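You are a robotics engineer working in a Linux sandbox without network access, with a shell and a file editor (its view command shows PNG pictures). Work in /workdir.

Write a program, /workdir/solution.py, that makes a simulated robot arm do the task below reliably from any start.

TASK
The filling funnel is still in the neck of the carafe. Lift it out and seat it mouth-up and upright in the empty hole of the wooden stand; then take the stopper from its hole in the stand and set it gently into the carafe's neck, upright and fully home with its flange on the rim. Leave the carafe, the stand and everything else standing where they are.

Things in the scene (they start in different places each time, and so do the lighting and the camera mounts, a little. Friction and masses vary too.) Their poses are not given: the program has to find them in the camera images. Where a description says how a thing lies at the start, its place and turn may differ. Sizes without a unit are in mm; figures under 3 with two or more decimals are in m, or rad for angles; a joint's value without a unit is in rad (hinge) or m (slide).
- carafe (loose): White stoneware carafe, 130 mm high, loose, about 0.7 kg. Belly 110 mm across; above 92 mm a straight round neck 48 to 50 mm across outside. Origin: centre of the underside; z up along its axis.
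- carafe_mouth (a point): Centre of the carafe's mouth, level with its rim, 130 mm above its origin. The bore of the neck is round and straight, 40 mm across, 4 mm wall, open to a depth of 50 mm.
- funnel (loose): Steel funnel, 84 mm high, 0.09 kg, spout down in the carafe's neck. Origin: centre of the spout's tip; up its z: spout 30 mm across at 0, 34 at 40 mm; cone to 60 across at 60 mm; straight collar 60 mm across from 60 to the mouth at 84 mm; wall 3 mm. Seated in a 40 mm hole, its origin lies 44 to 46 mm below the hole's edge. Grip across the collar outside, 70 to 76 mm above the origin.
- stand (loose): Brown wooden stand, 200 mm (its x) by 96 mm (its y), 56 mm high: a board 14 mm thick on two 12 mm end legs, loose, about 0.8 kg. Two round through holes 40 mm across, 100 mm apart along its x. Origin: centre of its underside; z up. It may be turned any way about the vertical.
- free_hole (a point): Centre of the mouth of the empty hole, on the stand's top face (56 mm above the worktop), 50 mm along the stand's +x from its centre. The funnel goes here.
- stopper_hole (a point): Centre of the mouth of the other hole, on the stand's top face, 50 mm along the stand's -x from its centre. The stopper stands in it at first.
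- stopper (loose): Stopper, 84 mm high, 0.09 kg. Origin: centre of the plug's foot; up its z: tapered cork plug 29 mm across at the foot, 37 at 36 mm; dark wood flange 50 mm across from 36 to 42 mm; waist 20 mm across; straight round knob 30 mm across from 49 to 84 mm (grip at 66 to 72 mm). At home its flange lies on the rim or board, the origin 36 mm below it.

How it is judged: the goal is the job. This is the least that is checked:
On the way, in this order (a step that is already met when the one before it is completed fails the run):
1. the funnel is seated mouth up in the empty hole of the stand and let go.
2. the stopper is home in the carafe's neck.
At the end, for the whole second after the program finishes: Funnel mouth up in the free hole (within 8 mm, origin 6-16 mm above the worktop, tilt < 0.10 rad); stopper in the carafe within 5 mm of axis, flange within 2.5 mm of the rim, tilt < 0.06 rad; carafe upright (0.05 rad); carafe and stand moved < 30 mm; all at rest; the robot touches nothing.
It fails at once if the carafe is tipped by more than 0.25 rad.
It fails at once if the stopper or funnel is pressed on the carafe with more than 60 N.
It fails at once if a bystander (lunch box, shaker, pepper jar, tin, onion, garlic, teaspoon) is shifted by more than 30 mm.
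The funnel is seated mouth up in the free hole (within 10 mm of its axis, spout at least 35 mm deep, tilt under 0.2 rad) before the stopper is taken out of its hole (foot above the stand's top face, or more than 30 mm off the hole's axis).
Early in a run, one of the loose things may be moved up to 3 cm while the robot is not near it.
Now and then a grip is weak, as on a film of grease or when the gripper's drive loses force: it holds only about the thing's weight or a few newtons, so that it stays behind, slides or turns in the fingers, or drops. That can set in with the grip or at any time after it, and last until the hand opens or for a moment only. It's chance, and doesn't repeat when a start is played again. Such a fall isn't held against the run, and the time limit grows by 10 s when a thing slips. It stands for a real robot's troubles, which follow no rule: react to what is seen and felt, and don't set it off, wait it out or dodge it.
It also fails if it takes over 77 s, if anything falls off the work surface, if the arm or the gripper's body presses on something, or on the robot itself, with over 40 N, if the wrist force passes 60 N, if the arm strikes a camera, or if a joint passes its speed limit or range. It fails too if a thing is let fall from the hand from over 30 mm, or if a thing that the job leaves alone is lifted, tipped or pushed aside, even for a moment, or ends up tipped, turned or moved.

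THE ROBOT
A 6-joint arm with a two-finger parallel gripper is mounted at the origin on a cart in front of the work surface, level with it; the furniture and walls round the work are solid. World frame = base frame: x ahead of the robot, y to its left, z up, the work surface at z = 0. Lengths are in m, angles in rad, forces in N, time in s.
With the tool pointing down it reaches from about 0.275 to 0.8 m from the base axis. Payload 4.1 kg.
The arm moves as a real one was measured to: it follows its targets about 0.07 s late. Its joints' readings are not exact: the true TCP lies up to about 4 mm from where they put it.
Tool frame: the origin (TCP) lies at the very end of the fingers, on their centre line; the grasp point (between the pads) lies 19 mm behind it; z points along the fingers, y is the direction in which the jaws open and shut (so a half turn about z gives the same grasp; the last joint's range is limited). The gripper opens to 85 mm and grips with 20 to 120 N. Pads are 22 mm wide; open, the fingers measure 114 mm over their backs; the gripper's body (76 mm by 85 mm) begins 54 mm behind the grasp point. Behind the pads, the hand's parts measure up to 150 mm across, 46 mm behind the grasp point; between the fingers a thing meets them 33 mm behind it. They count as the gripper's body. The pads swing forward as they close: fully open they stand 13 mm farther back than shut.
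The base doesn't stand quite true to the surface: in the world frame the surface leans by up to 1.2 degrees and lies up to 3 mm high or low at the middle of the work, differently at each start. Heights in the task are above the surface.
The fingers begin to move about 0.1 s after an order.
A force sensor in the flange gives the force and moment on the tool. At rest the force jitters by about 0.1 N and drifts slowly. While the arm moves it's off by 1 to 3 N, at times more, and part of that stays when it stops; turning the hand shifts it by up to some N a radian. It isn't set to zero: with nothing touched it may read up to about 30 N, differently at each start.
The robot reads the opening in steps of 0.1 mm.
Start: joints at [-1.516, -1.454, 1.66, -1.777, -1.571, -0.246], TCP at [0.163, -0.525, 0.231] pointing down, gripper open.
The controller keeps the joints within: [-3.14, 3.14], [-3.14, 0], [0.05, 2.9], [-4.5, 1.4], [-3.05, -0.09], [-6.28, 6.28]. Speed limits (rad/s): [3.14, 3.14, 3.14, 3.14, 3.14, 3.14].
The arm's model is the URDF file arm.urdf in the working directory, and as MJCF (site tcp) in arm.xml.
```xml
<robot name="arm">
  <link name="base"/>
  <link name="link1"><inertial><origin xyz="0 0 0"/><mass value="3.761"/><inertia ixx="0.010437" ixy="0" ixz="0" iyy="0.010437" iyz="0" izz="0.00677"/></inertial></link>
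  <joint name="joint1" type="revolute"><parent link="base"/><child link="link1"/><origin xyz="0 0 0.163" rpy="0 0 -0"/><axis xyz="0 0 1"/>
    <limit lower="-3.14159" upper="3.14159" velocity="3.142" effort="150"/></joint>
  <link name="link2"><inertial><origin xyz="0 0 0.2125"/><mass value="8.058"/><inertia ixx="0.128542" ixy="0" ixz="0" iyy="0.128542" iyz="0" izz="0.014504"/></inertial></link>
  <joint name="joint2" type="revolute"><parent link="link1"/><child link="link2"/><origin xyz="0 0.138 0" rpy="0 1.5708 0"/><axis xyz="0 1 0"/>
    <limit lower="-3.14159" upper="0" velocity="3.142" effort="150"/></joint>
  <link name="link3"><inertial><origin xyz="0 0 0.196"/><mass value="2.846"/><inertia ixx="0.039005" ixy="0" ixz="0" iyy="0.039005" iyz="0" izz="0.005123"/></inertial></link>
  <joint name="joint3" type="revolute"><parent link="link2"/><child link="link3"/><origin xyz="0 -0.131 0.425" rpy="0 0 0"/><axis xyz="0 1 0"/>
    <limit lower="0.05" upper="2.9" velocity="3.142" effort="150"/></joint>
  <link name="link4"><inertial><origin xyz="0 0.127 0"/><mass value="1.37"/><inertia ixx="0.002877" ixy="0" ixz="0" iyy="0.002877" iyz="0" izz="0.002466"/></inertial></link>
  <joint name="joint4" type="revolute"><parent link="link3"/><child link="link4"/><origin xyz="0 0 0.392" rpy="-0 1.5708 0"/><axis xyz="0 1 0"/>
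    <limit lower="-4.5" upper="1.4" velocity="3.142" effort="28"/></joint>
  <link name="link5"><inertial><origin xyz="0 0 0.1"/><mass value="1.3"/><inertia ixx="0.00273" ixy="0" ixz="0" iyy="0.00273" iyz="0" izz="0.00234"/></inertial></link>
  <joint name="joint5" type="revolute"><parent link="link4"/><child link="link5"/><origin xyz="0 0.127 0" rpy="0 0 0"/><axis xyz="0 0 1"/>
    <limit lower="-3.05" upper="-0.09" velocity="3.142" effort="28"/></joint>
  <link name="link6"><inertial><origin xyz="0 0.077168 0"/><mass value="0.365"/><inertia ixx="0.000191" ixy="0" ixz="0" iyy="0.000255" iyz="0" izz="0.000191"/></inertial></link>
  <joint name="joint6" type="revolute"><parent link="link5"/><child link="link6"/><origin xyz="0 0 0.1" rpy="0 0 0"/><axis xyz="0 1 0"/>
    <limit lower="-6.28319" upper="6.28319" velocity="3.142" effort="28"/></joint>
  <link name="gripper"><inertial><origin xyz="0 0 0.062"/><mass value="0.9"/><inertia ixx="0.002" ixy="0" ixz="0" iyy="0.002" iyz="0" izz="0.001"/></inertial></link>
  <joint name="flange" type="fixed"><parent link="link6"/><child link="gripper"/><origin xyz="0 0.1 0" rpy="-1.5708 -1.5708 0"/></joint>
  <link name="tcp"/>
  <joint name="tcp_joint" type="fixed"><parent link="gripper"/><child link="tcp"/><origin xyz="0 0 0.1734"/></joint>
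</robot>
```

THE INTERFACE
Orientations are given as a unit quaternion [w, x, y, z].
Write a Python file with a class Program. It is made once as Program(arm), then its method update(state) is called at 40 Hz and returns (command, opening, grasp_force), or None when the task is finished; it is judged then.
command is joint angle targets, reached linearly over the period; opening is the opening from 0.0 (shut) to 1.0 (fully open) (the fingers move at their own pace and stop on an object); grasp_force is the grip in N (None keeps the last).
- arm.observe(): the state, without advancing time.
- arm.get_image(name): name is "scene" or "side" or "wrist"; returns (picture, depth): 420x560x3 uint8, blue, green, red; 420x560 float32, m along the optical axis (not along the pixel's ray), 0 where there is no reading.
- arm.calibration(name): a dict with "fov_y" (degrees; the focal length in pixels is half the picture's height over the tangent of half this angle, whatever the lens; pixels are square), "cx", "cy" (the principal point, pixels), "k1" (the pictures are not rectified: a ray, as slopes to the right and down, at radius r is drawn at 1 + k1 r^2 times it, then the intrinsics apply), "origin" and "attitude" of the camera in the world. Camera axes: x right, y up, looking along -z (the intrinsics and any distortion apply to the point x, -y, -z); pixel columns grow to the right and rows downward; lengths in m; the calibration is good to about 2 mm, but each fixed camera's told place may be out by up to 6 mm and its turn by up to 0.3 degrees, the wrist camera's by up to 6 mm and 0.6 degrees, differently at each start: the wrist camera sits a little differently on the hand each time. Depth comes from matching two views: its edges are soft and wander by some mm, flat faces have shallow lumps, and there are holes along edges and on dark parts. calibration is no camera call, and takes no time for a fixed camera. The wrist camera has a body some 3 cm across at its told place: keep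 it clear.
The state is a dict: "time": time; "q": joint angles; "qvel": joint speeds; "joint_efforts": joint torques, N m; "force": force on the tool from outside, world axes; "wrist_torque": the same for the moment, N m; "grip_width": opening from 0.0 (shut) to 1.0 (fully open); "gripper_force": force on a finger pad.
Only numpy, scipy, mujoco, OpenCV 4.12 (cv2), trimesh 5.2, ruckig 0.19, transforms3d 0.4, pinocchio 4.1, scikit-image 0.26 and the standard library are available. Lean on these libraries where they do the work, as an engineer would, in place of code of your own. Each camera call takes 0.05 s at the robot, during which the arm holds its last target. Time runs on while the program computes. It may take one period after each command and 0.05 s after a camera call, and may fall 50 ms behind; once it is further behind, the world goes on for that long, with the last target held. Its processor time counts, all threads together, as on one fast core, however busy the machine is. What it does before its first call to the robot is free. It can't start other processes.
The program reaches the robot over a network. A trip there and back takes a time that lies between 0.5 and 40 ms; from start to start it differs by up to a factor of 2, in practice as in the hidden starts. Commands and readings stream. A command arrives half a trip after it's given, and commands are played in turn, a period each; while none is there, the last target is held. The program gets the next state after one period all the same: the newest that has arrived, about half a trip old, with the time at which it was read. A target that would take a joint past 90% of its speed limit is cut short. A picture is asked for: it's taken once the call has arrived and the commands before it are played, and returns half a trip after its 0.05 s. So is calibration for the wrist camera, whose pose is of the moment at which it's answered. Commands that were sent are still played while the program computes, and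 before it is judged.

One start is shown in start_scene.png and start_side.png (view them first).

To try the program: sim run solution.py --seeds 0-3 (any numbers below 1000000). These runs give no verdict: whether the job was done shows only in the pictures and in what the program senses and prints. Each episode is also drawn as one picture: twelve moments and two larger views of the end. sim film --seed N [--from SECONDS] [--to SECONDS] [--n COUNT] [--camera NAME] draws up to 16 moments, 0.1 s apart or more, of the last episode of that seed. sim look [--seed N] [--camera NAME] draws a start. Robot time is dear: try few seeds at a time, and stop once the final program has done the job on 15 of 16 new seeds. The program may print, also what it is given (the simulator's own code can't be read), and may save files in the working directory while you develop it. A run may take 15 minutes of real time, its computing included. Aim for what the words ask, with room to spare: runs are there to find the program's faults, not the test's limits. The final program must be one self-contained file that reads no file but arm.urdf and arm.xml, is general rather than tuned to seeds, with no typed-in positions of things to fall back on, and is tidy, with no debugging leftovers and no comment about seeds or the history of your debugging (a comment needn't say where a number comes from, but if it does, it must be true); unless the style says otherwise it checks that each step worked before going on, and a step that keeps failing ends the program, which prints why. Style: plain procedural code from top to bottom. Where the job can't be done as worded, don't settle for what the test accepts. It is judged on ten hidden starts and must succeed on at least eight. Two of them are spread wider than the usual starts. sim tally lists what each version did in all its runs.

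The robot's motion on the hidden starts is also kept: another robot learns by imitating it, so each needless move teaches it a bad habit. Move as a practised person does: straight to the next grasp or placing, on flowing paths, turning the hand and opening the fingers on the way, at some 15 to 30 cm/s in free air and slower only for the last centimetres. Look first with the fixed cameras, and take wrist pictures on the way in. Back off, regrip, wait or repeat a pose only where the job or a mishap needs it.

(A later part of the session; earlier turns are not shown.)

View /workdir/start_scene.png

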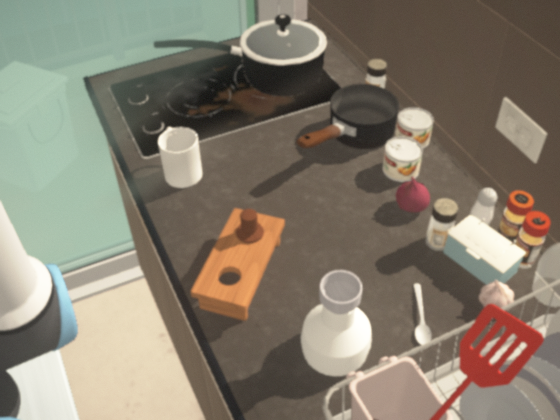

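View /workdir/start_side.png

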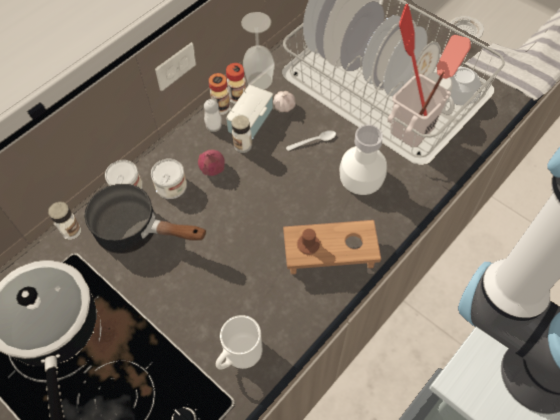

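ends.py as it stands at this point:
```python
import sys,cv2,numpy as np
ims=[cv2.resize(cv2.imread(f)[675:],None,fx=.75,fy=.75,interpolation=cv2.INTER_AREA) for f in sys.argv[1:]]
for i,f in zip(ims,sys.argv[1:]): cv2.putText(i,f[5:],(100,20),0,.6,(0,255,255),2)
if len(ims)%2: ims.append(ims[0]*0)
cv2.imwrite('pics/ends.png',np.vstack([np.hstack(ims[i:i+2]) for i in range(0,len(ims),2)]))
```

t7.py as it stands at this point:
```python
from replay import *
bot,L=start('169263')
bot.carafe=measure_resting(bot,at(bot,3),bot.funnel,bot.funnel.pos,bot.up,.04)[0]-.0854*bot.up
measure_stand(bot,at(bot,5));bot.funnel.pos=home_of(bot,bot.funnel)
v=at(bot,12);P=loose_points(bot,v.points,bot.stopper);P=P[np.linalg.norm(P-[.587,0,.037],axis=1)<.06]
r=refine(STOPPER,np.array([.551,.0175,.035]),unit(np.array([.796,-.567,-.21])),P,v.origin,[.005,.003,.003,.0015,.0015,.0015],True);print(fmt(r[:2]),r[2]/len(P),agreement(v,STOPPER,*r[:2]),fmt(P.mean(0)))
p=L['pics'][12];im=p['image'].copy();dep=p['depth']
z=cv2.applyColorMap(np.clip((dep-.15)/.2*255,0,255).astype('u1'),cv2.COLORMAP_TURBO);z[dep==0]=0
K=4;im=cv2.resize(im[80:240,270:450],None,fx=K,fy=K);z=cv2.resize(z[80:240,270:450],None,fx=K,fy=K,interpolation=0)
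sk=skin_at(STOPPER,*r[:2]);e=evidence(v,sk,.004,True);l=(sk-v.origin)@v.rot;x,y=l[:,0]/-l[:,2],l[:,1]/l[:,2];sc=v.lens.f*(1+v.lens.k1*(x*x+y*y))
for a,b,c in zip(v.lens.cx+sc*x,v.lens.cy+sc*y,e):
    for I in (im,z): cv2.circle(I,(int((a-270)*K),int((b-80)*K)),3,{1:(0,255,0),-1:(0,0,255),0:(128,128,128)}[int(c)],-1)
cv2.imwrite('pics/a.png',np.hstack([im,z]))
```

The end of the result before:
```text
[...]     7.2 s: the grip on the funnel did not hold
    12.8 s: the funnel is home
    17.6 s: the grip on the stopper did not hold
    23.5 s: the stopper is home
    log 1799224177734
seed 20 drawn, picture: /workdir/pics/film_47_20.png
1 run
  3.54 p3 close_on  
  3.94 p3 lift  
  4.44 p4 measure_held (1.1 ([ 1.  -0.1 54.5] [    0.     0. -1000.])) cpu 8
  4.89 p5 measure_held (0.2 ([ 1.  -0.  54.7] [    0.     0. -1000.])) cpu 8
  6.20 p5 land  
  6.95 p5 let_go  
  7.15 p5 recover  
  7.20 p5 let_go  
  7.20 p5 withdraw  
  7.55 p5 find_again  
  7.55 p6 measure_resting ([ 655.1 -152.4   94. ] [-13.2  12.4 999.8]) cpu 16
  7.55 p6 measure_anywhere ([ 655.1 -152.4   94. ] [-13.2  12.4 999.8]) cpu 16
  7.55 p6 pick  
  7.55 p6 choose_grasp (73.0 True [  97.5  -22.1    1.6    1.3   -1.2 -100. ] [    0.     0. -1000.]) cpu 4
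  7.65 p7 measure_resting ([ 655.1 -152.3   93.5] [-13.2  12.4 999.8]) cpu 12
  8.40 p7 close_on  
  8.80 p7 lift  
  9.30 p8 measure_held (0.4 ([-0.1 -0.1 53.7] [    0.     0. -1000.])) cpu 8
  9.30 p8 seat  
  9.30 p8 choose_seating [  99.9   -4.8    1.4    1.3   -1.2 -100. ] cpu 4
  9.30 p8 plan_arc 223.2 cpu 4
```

```bash
cd /workdir; md5sum solution.py; cat > pairs.py <<'E'
import sys,cv2,numpy as np
T=[]
for f in sys.argv[1:]:
    i=cv2.imread(f);t=np.hstack([i[0:225,0:300],i[450:675,900:1200],cv2.resize(i[675:,:600],(300,225),interpolation=cv2.INTER_AREA)]);cv2.putText(t,f[-7:-4],(120,20),0,.6,(0,255,255),2);T.append(t)
cv2.imwrite('pics/ends.png',np.vstack([np.hstack(T[i:i+2]) for i in range(0,len(T),2)]))
E
sim run solution.py --seeds 300-307 | grep -v -e printed -e drawn; python pairs.py pics/film_*_30[0-7].png
```

View /workdir/pics/ends.png

```text
eee0aa6d72e61bba2e6108e72098361e  solution.py
seed 300: ran (15.82 s, 0.07 s of it while the program computed)
  peaks (forces smoothed over 0.04 s; joint_speed as a share of its limit): {'wrist_N': 6.05, 'joint_speed': 0.18}
    7.9 s: the funnel is home
    14.1 s: the stopper is home
seed 301: ran (17.13 s, 0.06 s of it while the program computed)
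  peaks (forces smoothed over 0.04 s; joint_speed as a share of its limit): {'wrist_N': 4.38, 'joint_speed': 0.19}
    8.9 s: the funnel is home
    15.4 s: the stopper is home
seed 302: ran (15.16 s, 0.06 s of it while the program computed)
  peaks (forces smoothed over 0.04 s; joint_speed as a share of its limit): {'wrist_N': 7.32, 'joint_speed': 0.19}
    7.3 s: the funnel is home
    13.4 s: the stopper is home
seed 303: ran (15.09 s, 0.06 s of it while the program computed)
  peaks (forces smoothed over 0.04 s; joint_speed as a share of its limit): {'wrist_N': 4.98, 'joint_speed': 0.19}
    7.7 s: the funnel is home
    13.3 s: the stopper is home
seed 304: ran (16.92 s, 0.07 s of it while the program computed)
  peaks (forces smoothed over 0.04 s; joint_speed as a share of its limit): {'wrist_N': 4.99, 'joint_speed': 0.24}
    9.0 s: the funnel is home
    15.2 s: the stopper is home
seed 305: ran (18.05 s, 0.07 s of it while the program computed)
  peaks (forces smoothed over 0.04 s; joint_speed as a share of its limit): {'wrist_N': 5.0, 'joint_speed': 0.24}
    9.9 s: the funnel is home
    16.3 s: the stopper is home
seed 306: ran (17.93 s, 0.06 s of it while the program computed)
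  peaks (forces smoothed over 0.04 s; joint_speed as a share of its limit): {'wrist_N': 5.93, 'joint_speed': 0.2}
    7.5 s: the funnel is home
    9.9 s: the load slipped out of the fingers
    16.2 s: the stopper is home
seed 307: ran (16.31 s, 0.06 s of it while the program computed)
  peaks (forces smoothed over 0.04 s; joint_speed as a share of its limit): {'wrist_N': 4.73, 'joint_speed': 0.18}
    8.8 s: the funnel is home
    14.6 s: the stopper is home
8 run
```

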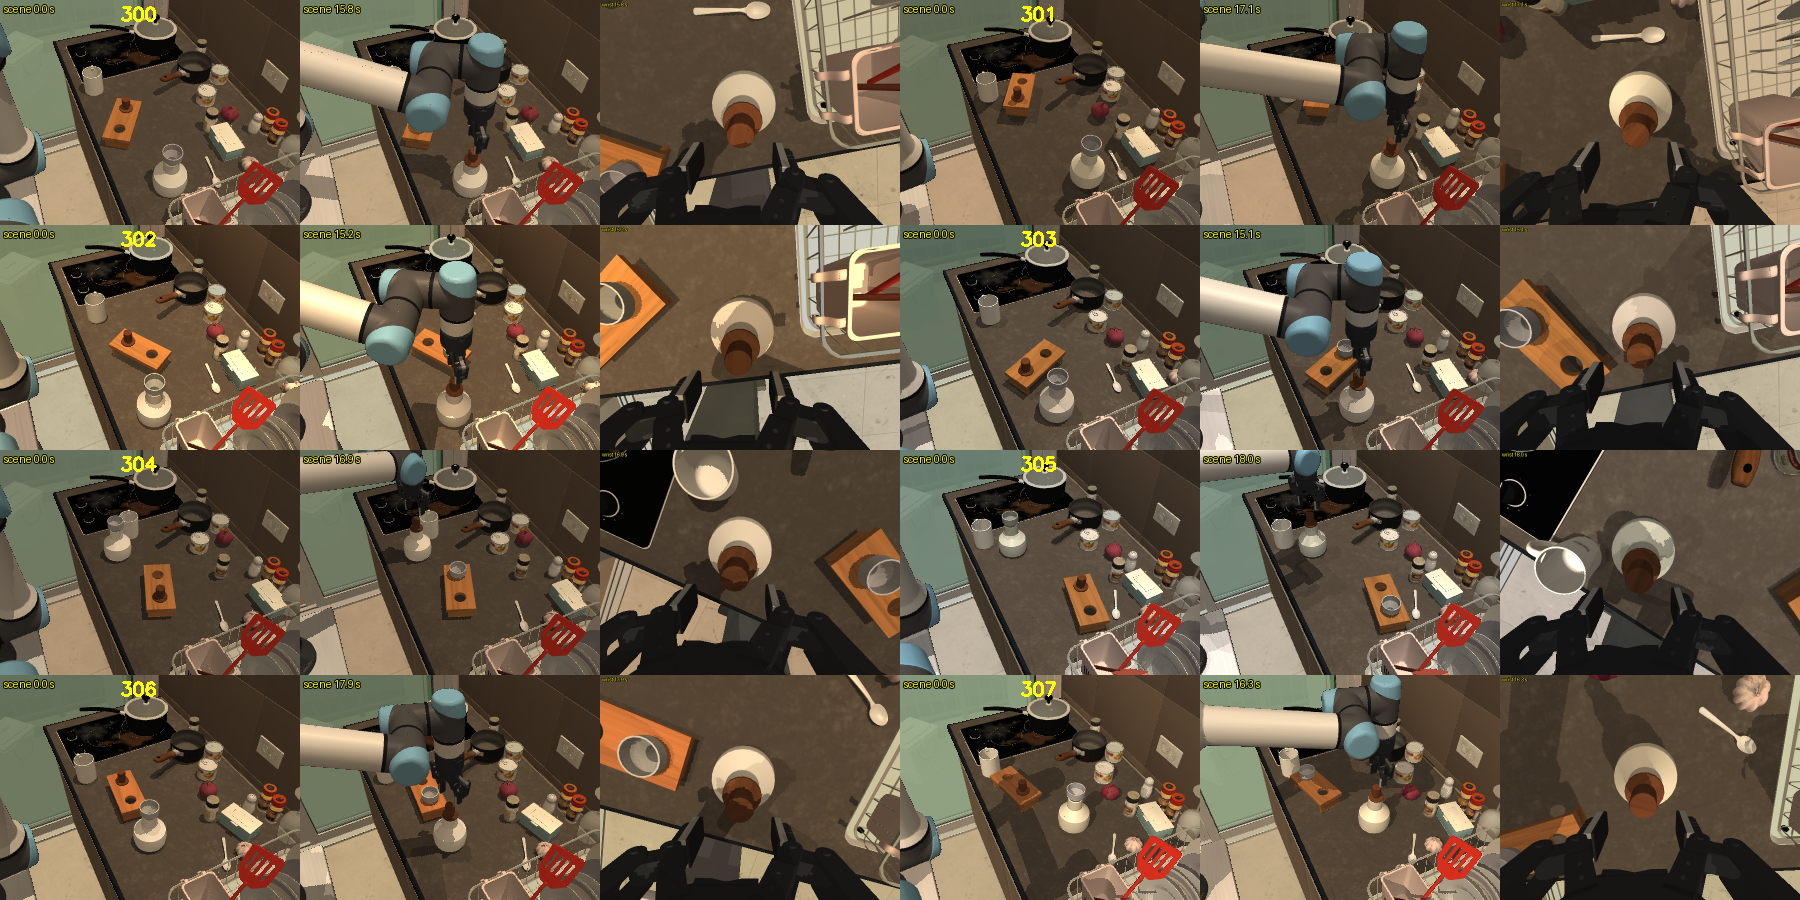

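```bash
cd /workdir; sim run solution.py --seeds 308-315 | grep -v -e printed -e drawn; python pairs.py pics/film_*_30[89].png pics/film_*_31[0-5].png; cp pics/ends.png pics/e2.png; python ends.py pics/film_*_30[0189].png pics/film_*_31[0-5].png
```

View /workdir/pics/e2.png

View /workdir/pics/ends.png

```text
seed 308: ran (16.9 s, 0.07 s of it while the program computed)
  peaks (forces smoothed over 0.04 s; joint_speed as a share of its limit): {'wrist_N': 4.38, 'joint_speed': 0.2}
    9.2 s: the funnel is home
    15.2 s: the stopper is home
seed 309: ran (16.05 s, 0.07 s of it while the program computed)
  peaks (forces smoothed over 0.04 s; joint_speed as a share of its limit): {'wrist_N': 6.76, 'joint_speed': 0.19}
    8.2 s: the funnel is home
    14.3 s: the stopper is home
seed 310: ran (16.4 s, 0.07 s of it while the program computed)
  peaks (forces smoothed over 0.04 s; joint_speed as a share of its limit): {'wrist_N': 5.74, 'joint_speed': 0.23}
    8.4 s: the funnel is home
    14.7 s: the stopper is home
seed 311: ran (16.19 s, 0.07 s of it while the program computed)
  peaks (forces smoothed over 0.04 s; joint_speed as a share of its limit): {'wrist_N': 6.09, 'joint_speed': 0.21}
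    8.4 s: the funnel is home
    14.4 s: the stopper is home
seed 312: ran (16.37 s, 0.07 s of it while the program computed)
  peaks (forces smoothed over 0.04 s; joint_speed as a share of its limit): {'wrist_N': 5.4, 'joint_speed': 0.23}
    8.7 s: the funnel is home
    14.6 s: the stopper is home
seed 313: ran (15.47 s, 0.05 s of it while the program computed)
  peaks (forces smoothed over 0.04 s; joint_speed as a share of its limit): {'wrist_N': 6.7, 'joint_speed': 0.18}
    8.0 s: the funnel is home
    13.7 s: the stopper is home
seed 314: ran (16.31 s, 0.06 s of it while the program computed)
  peaks (forces smoothed over 0.04 s; joint_speed as a share of its limit): {'wrist_N': 3.26, 'joint_speed': 0.2}
    8.1 s: the funnel is home
    14.6 s: the stopper is home
seed 315: ran (15.67 s, 0.07 s of it while the program computed)
  peaks (forces smoothed over 0.04 s; joint_speed as a share of its limit): {'wrist_N': 6.4, 'joint_speed': 0.19}
    7.7 s: the funnel is home
    13.9 s: the stopper is home
8 run
```

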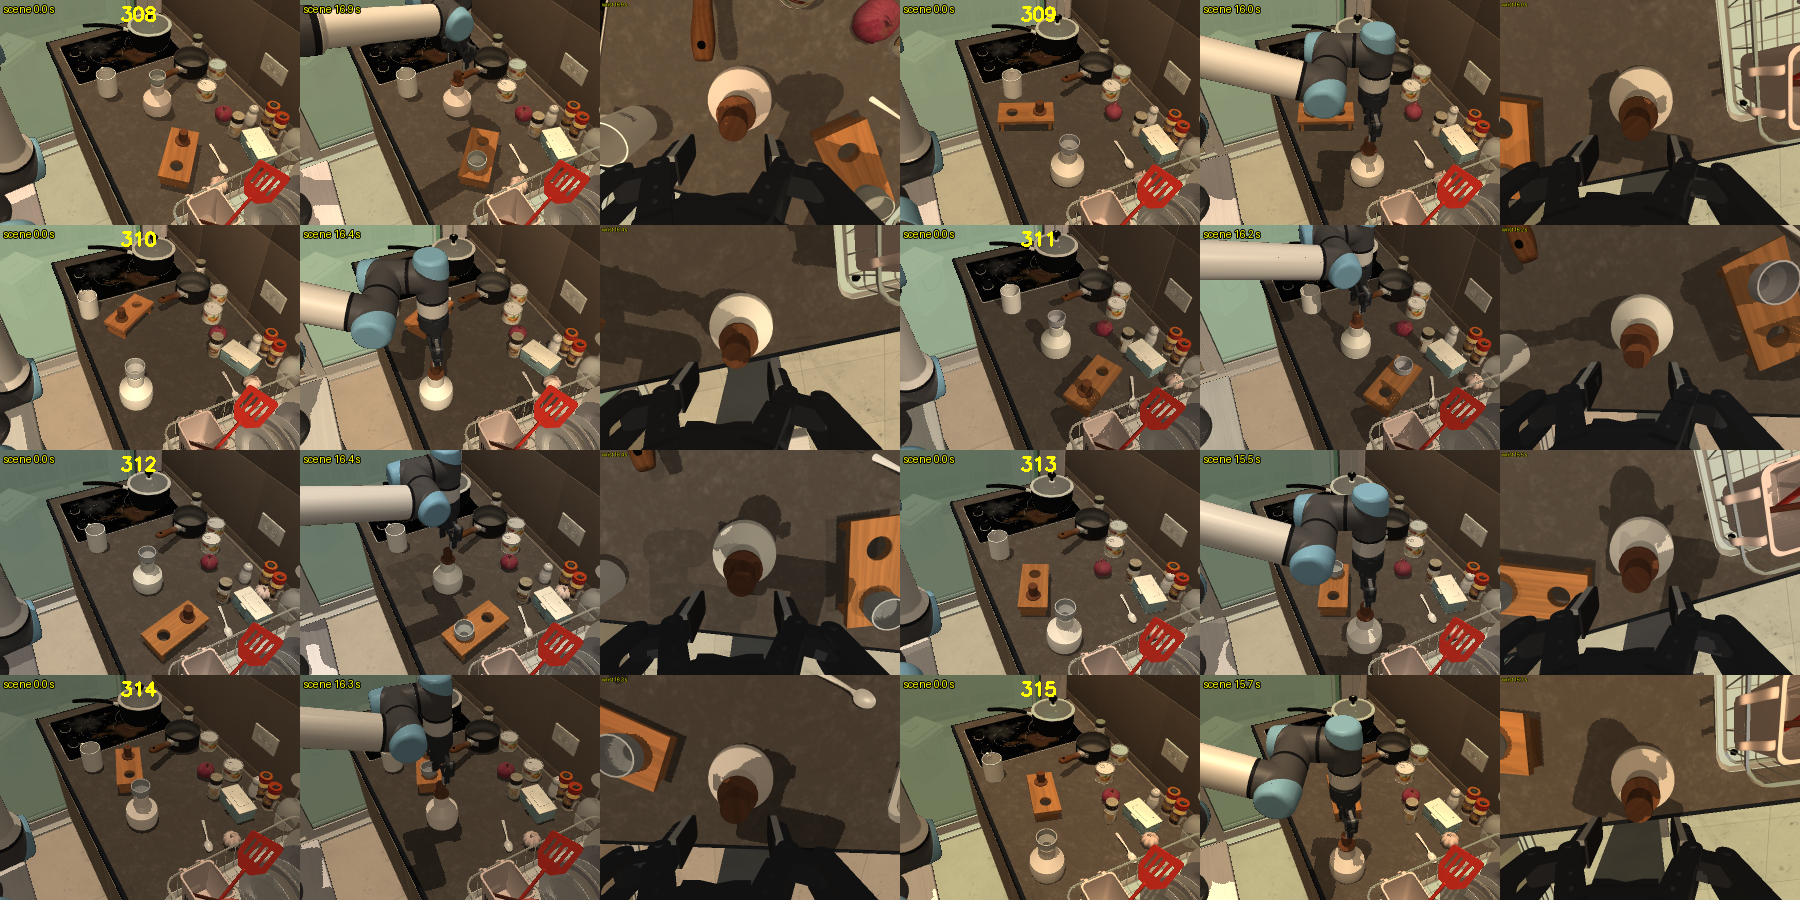

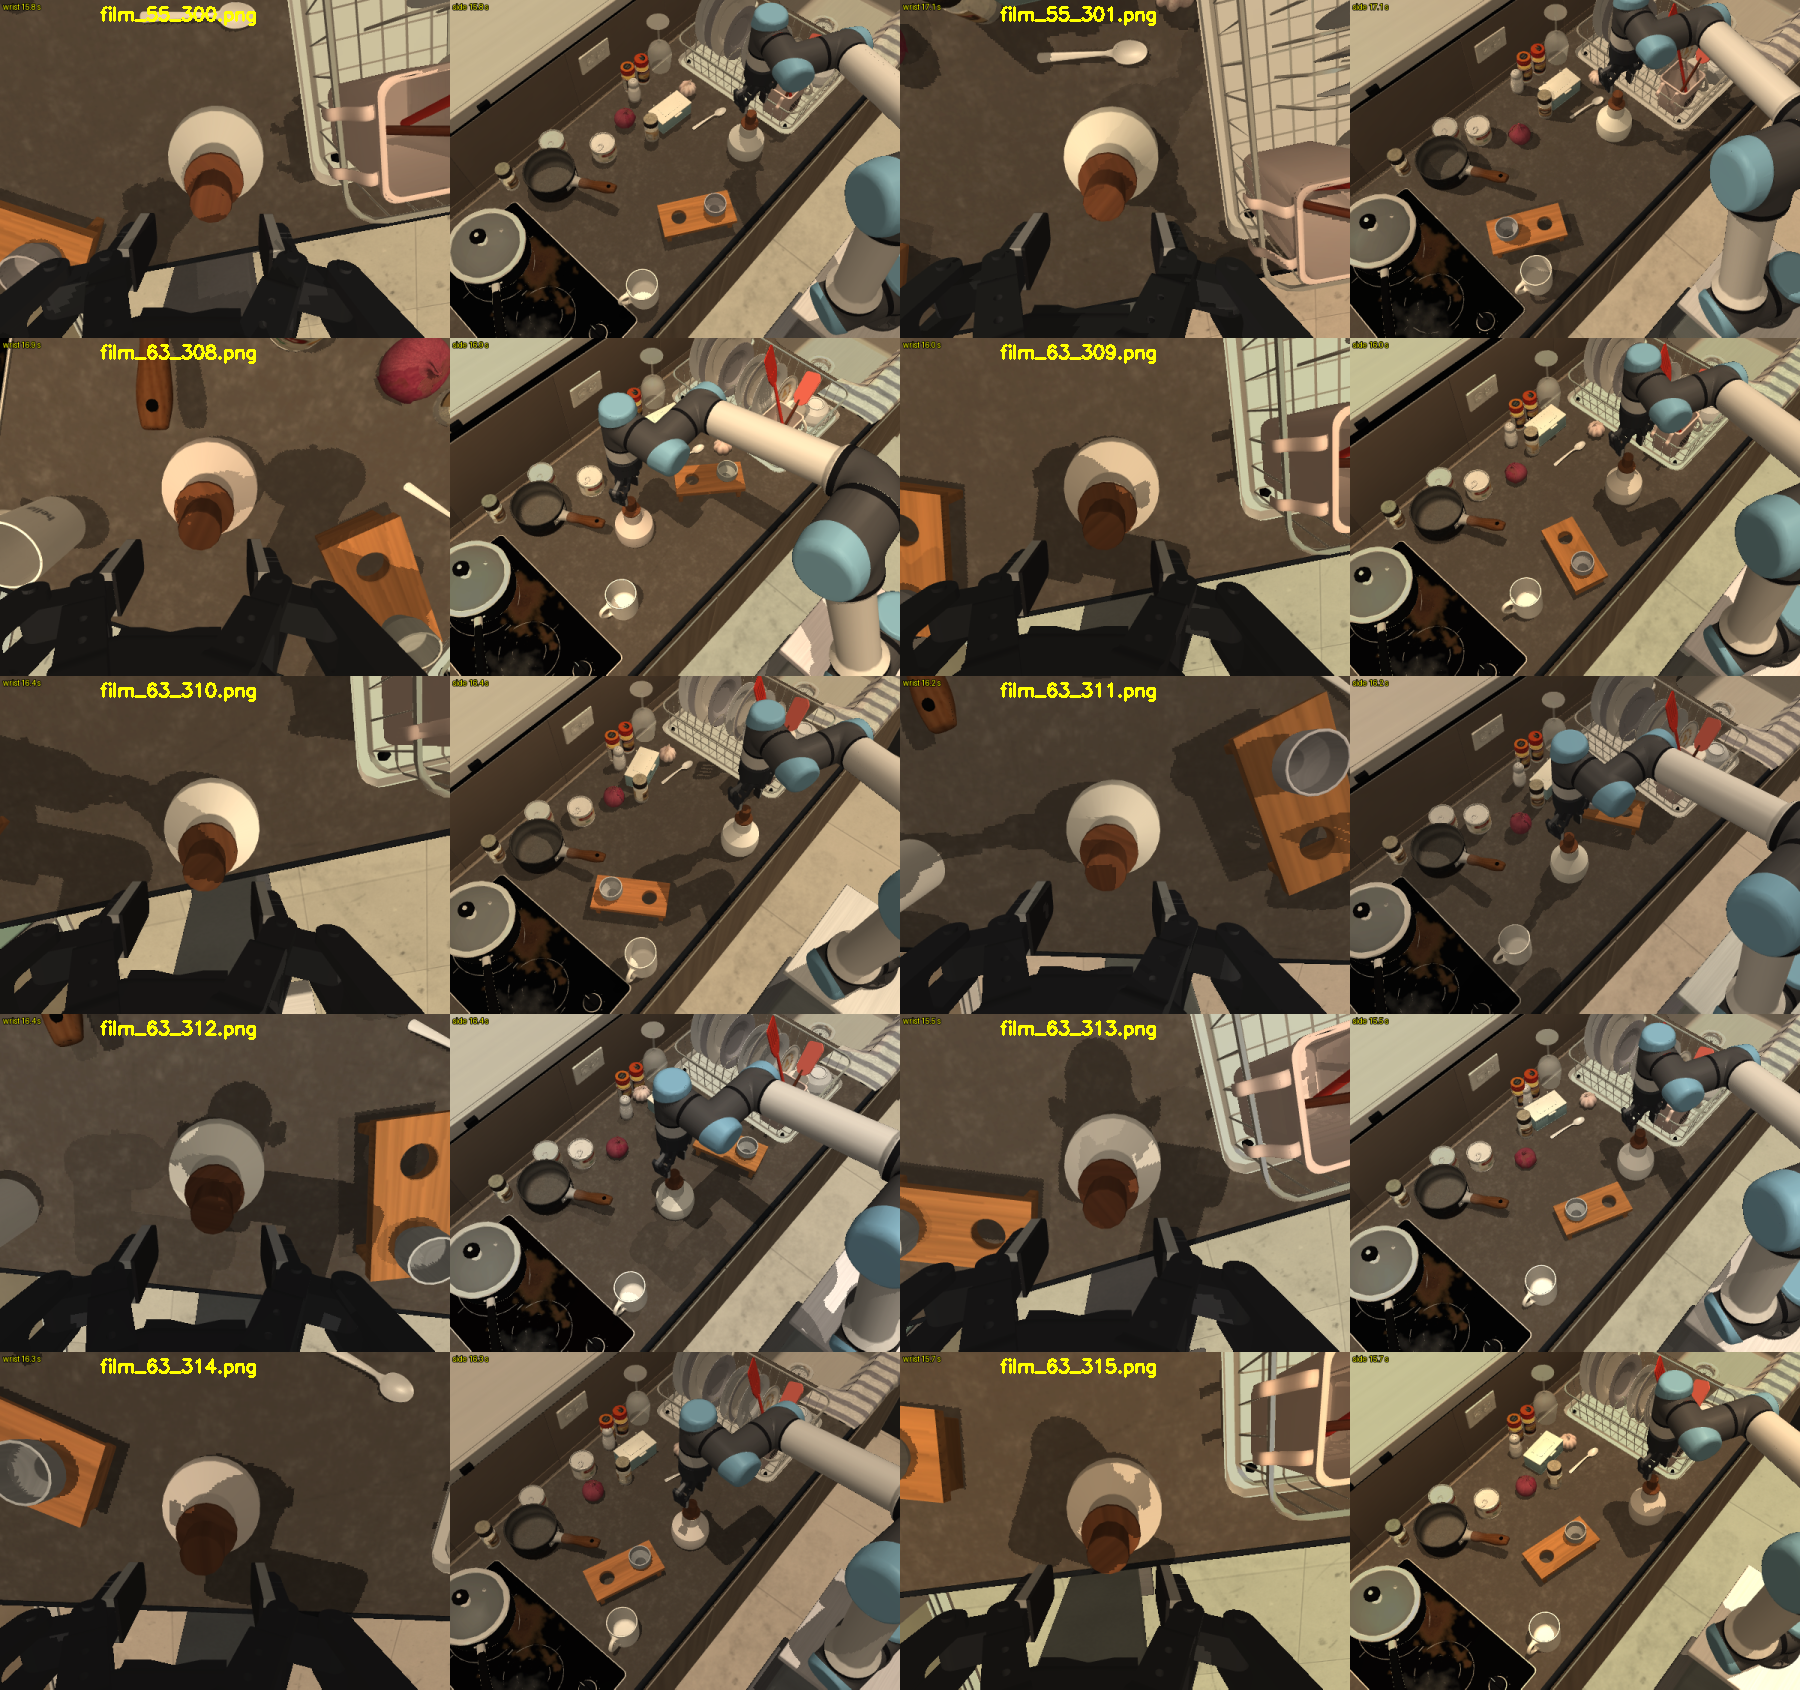

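```bash
cd /workdir; sim tally solution.py; sim tally | tail -30; mkdir -p /tmp/scratch; for f in *.py *.sh; do [ $f != solution.py ] && mv $f /tmp/scratch/; done; mv data /tmp/scratch/; rm -rf __pycache__; md5sum solution.py; grep -n -i -E "seed|debug|open\(|pickle" solution.py; wc -l solution.py; ls
```

```text
versions 1-13: 21 runs
version 14, drop.py: 1 runs, on seeds 12; peak wrist force 6 N, highest fall 140 mm, largest shift of a thing to be left alone 0 mm
version 15, drop.py: 1 runs, on seeds 14; peak wrist force 5 N, highest fall 153 mm, largest shift of a thing to be left alone 0 mm
version 16, slide.py: 1 runs, on seeds 16; peak wrist force 28 N, highest fall 0 mm, largest shift of a thing to be left alone 1 mm
version 17, drop.py: 1 runs, on seeds 8; peak wrist force 22 N, highest fall 23 mm, largest shift of a thing to be left alone 0 mm
version 18, drop.py: 1 runs, on seeds 8; peak wrist force 24 N, highest fall 22 mm, largest shift of a thing to be left alone 0 mm
version 19, shift.py: 2 runs, on seeds 17-18; peak wrist force 4 N, highest fall 0 mm, largest shift of a thing to be left alone 1 mm
version 20, solution.py: 8 runs, on seeds 100-107; peak wrist force 14 N, highest fall 2 mm, largest shift of a thing to be left alone 1 mm
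version 21, drop.py: 1 runs, on seeds 19; peak wrist force 5 N, highest fall 0 mm, largest shift of a thing to be left alone 0 mm
version 22, solution.py: 8 runs, on seeds 200-207; peak wrist force 15 N, highest fall 2 mm, largest shift of a thing to be left alone 21 mm
version 23, drop.py: 1 runs, on seeds 200; peak wrist force 6 N, highest fall 0 mm, largest shift of a thing to be left alone 1 mm
version 24, slide.py: 1 runs, on seeds 20; peak wrist force 8 N, highest fall 0 mm, largest shift of a thing to be left alone 1 mm
version 25, solution.py as it stands: 16 runs, on seeds 300-315; peak wrist force 7 N, highest fall 0 mm, largest shift of a thing to be left alone 1 mm
versions 1-13: 21 runs
version 14, drop.py: 1 runs, on seeds 12; peak wrist force 6 N, highest fall 140 mm, largest shift of a thing to be left alone 0 mm
version 15, drop.py: 1 runs, on seeds 14; peak wrist force 5 N, highest fall 153 mm, largest shift of a thing to be left alone 0 mm
version 16, slide.py: 1 runs, on seeds 16; peak wrist force 28 N, highest fall 0 mm, largest shift of a thing to be left alone 1 mm
version 17, drop.py: 1 runs, on seeds 8; peak wrist force 22 N, highest fall 23 mm, largest shift of a thing to be left alone 0 mm
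version 18, drop.py: 1 runs, on seeds 8; peak wrist force 24 N, highest fall 22 mm, largest shift of a thing to be left alone 0 mm
version 19, shift.py: 2 runs, on seeds 17-18; peak wrist force 4 N, highest fall 0 mm, largest shift of a thing to be left alone 1 mm
version 20, solution.py: 8 runs, on seeds 100-107; peak wrist force 14 N, highest fall 2 mm, largest shift of a thing to be left alone 1 mm
version 21, drop.py: 1 runs, on seeds 19; peak wrist force 5 N, highest fall 0 mm, largest shift of a thing to be left alone 0 mm
version 22, solution.py: 8 runs, on seeds 200-207; peak wrist force 15 N, highest fall 2 mm, largest shift of a thing to be left alone 21 mm
version 23, drop.py: 1 runs, on seeds 200; peak wrist force 6 N, highest fall 0 mm, largest shift of a thing to be left alone 1 mm
version 24, slide.py: 1 runs, on seeds 20; peak wrist force 8 N, highest fall 0 mm, largest shift of a thing to be left alone 1 mm
version 25, solution.py as it stands: 16 runs, on seeds 300-315; peak wrist force 7 N, highest fall 0 mm, largest shift of a thing to be left alone 1 mm
eee0aa6d72e61bba2e6108e72098361e  solution.py
1188 solution.py
arm.urdf
arm.xml
pics
solution.py
start_scene.png
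start_side.png
```

```bash
cd /workdir; python - <<'E'
import cv2,numpy as np
T=[]
for s in range(200,208):
    i=cv2.imread(f'pics/film_45_{s}.png');a=i[0:225,0:300];b=i[450:675,900:1200]
    t=np.hstack([a,b,np.clip(cv2.absdiff(a,b).astype(int)*3,0,255).astype('u1')]);cv2.putText(t,str(s),(120,20),0,.6,(0,255,255),2);T.append(t)
cv2.imwrite('pics/a.png',np.vstack([np.hstack(T[i:i+2]) for i in range(0,8,2)]))
E
```

View /workdir/pics/a.png

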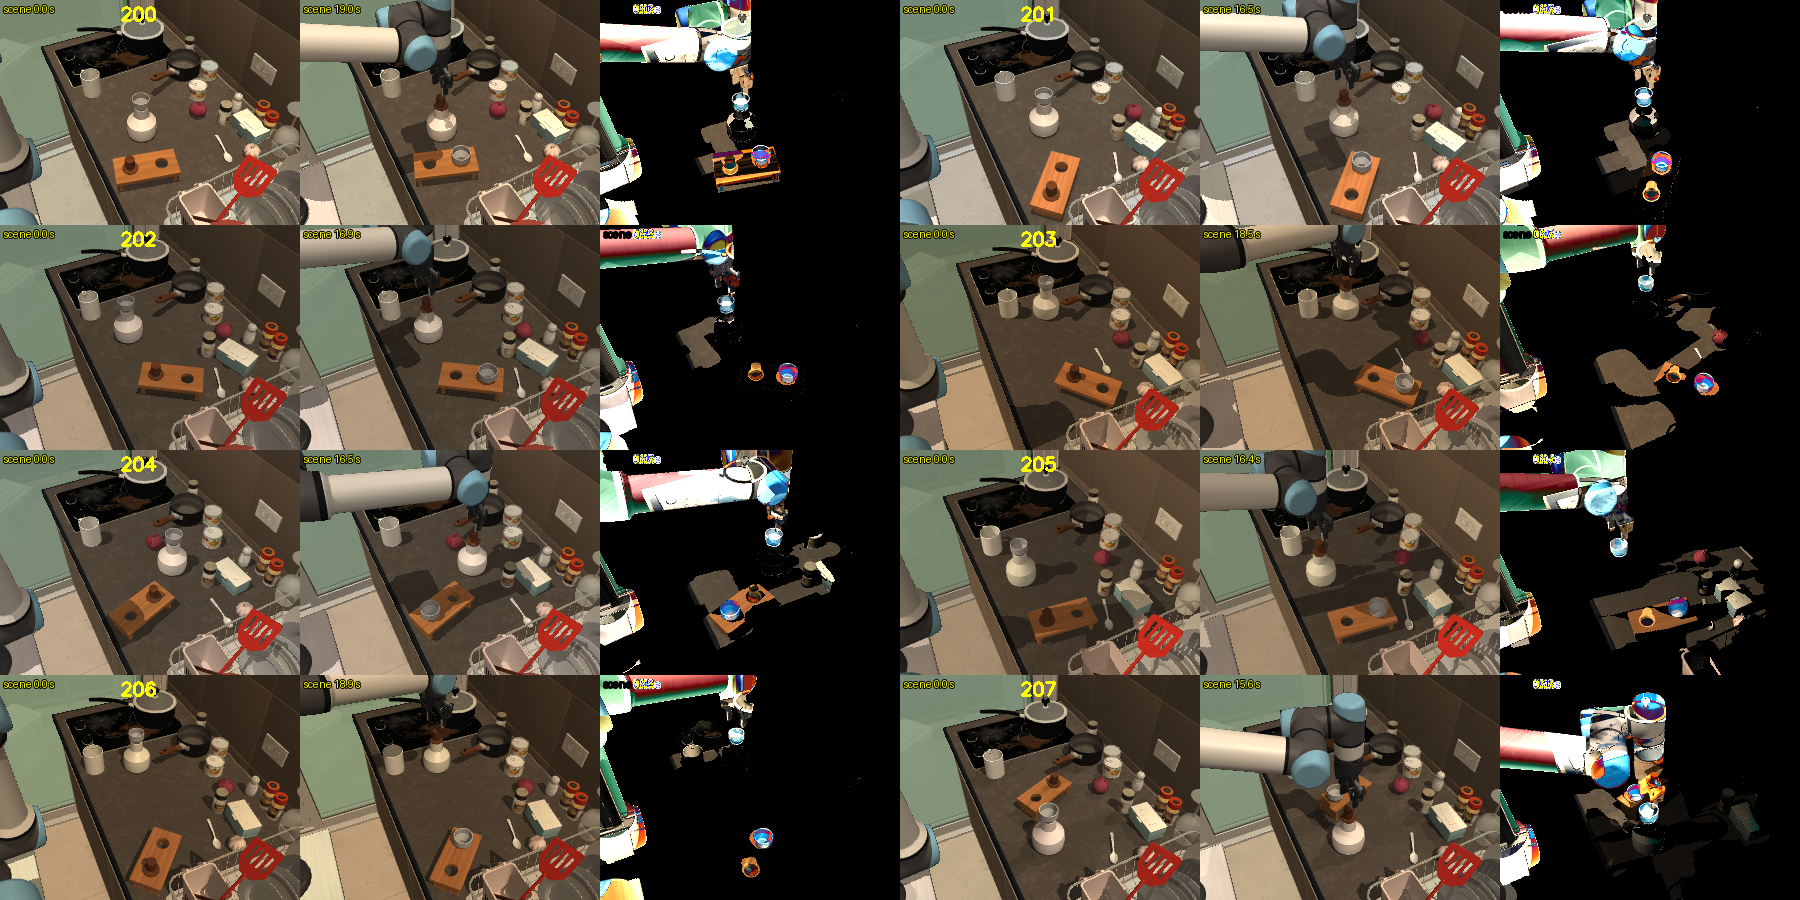

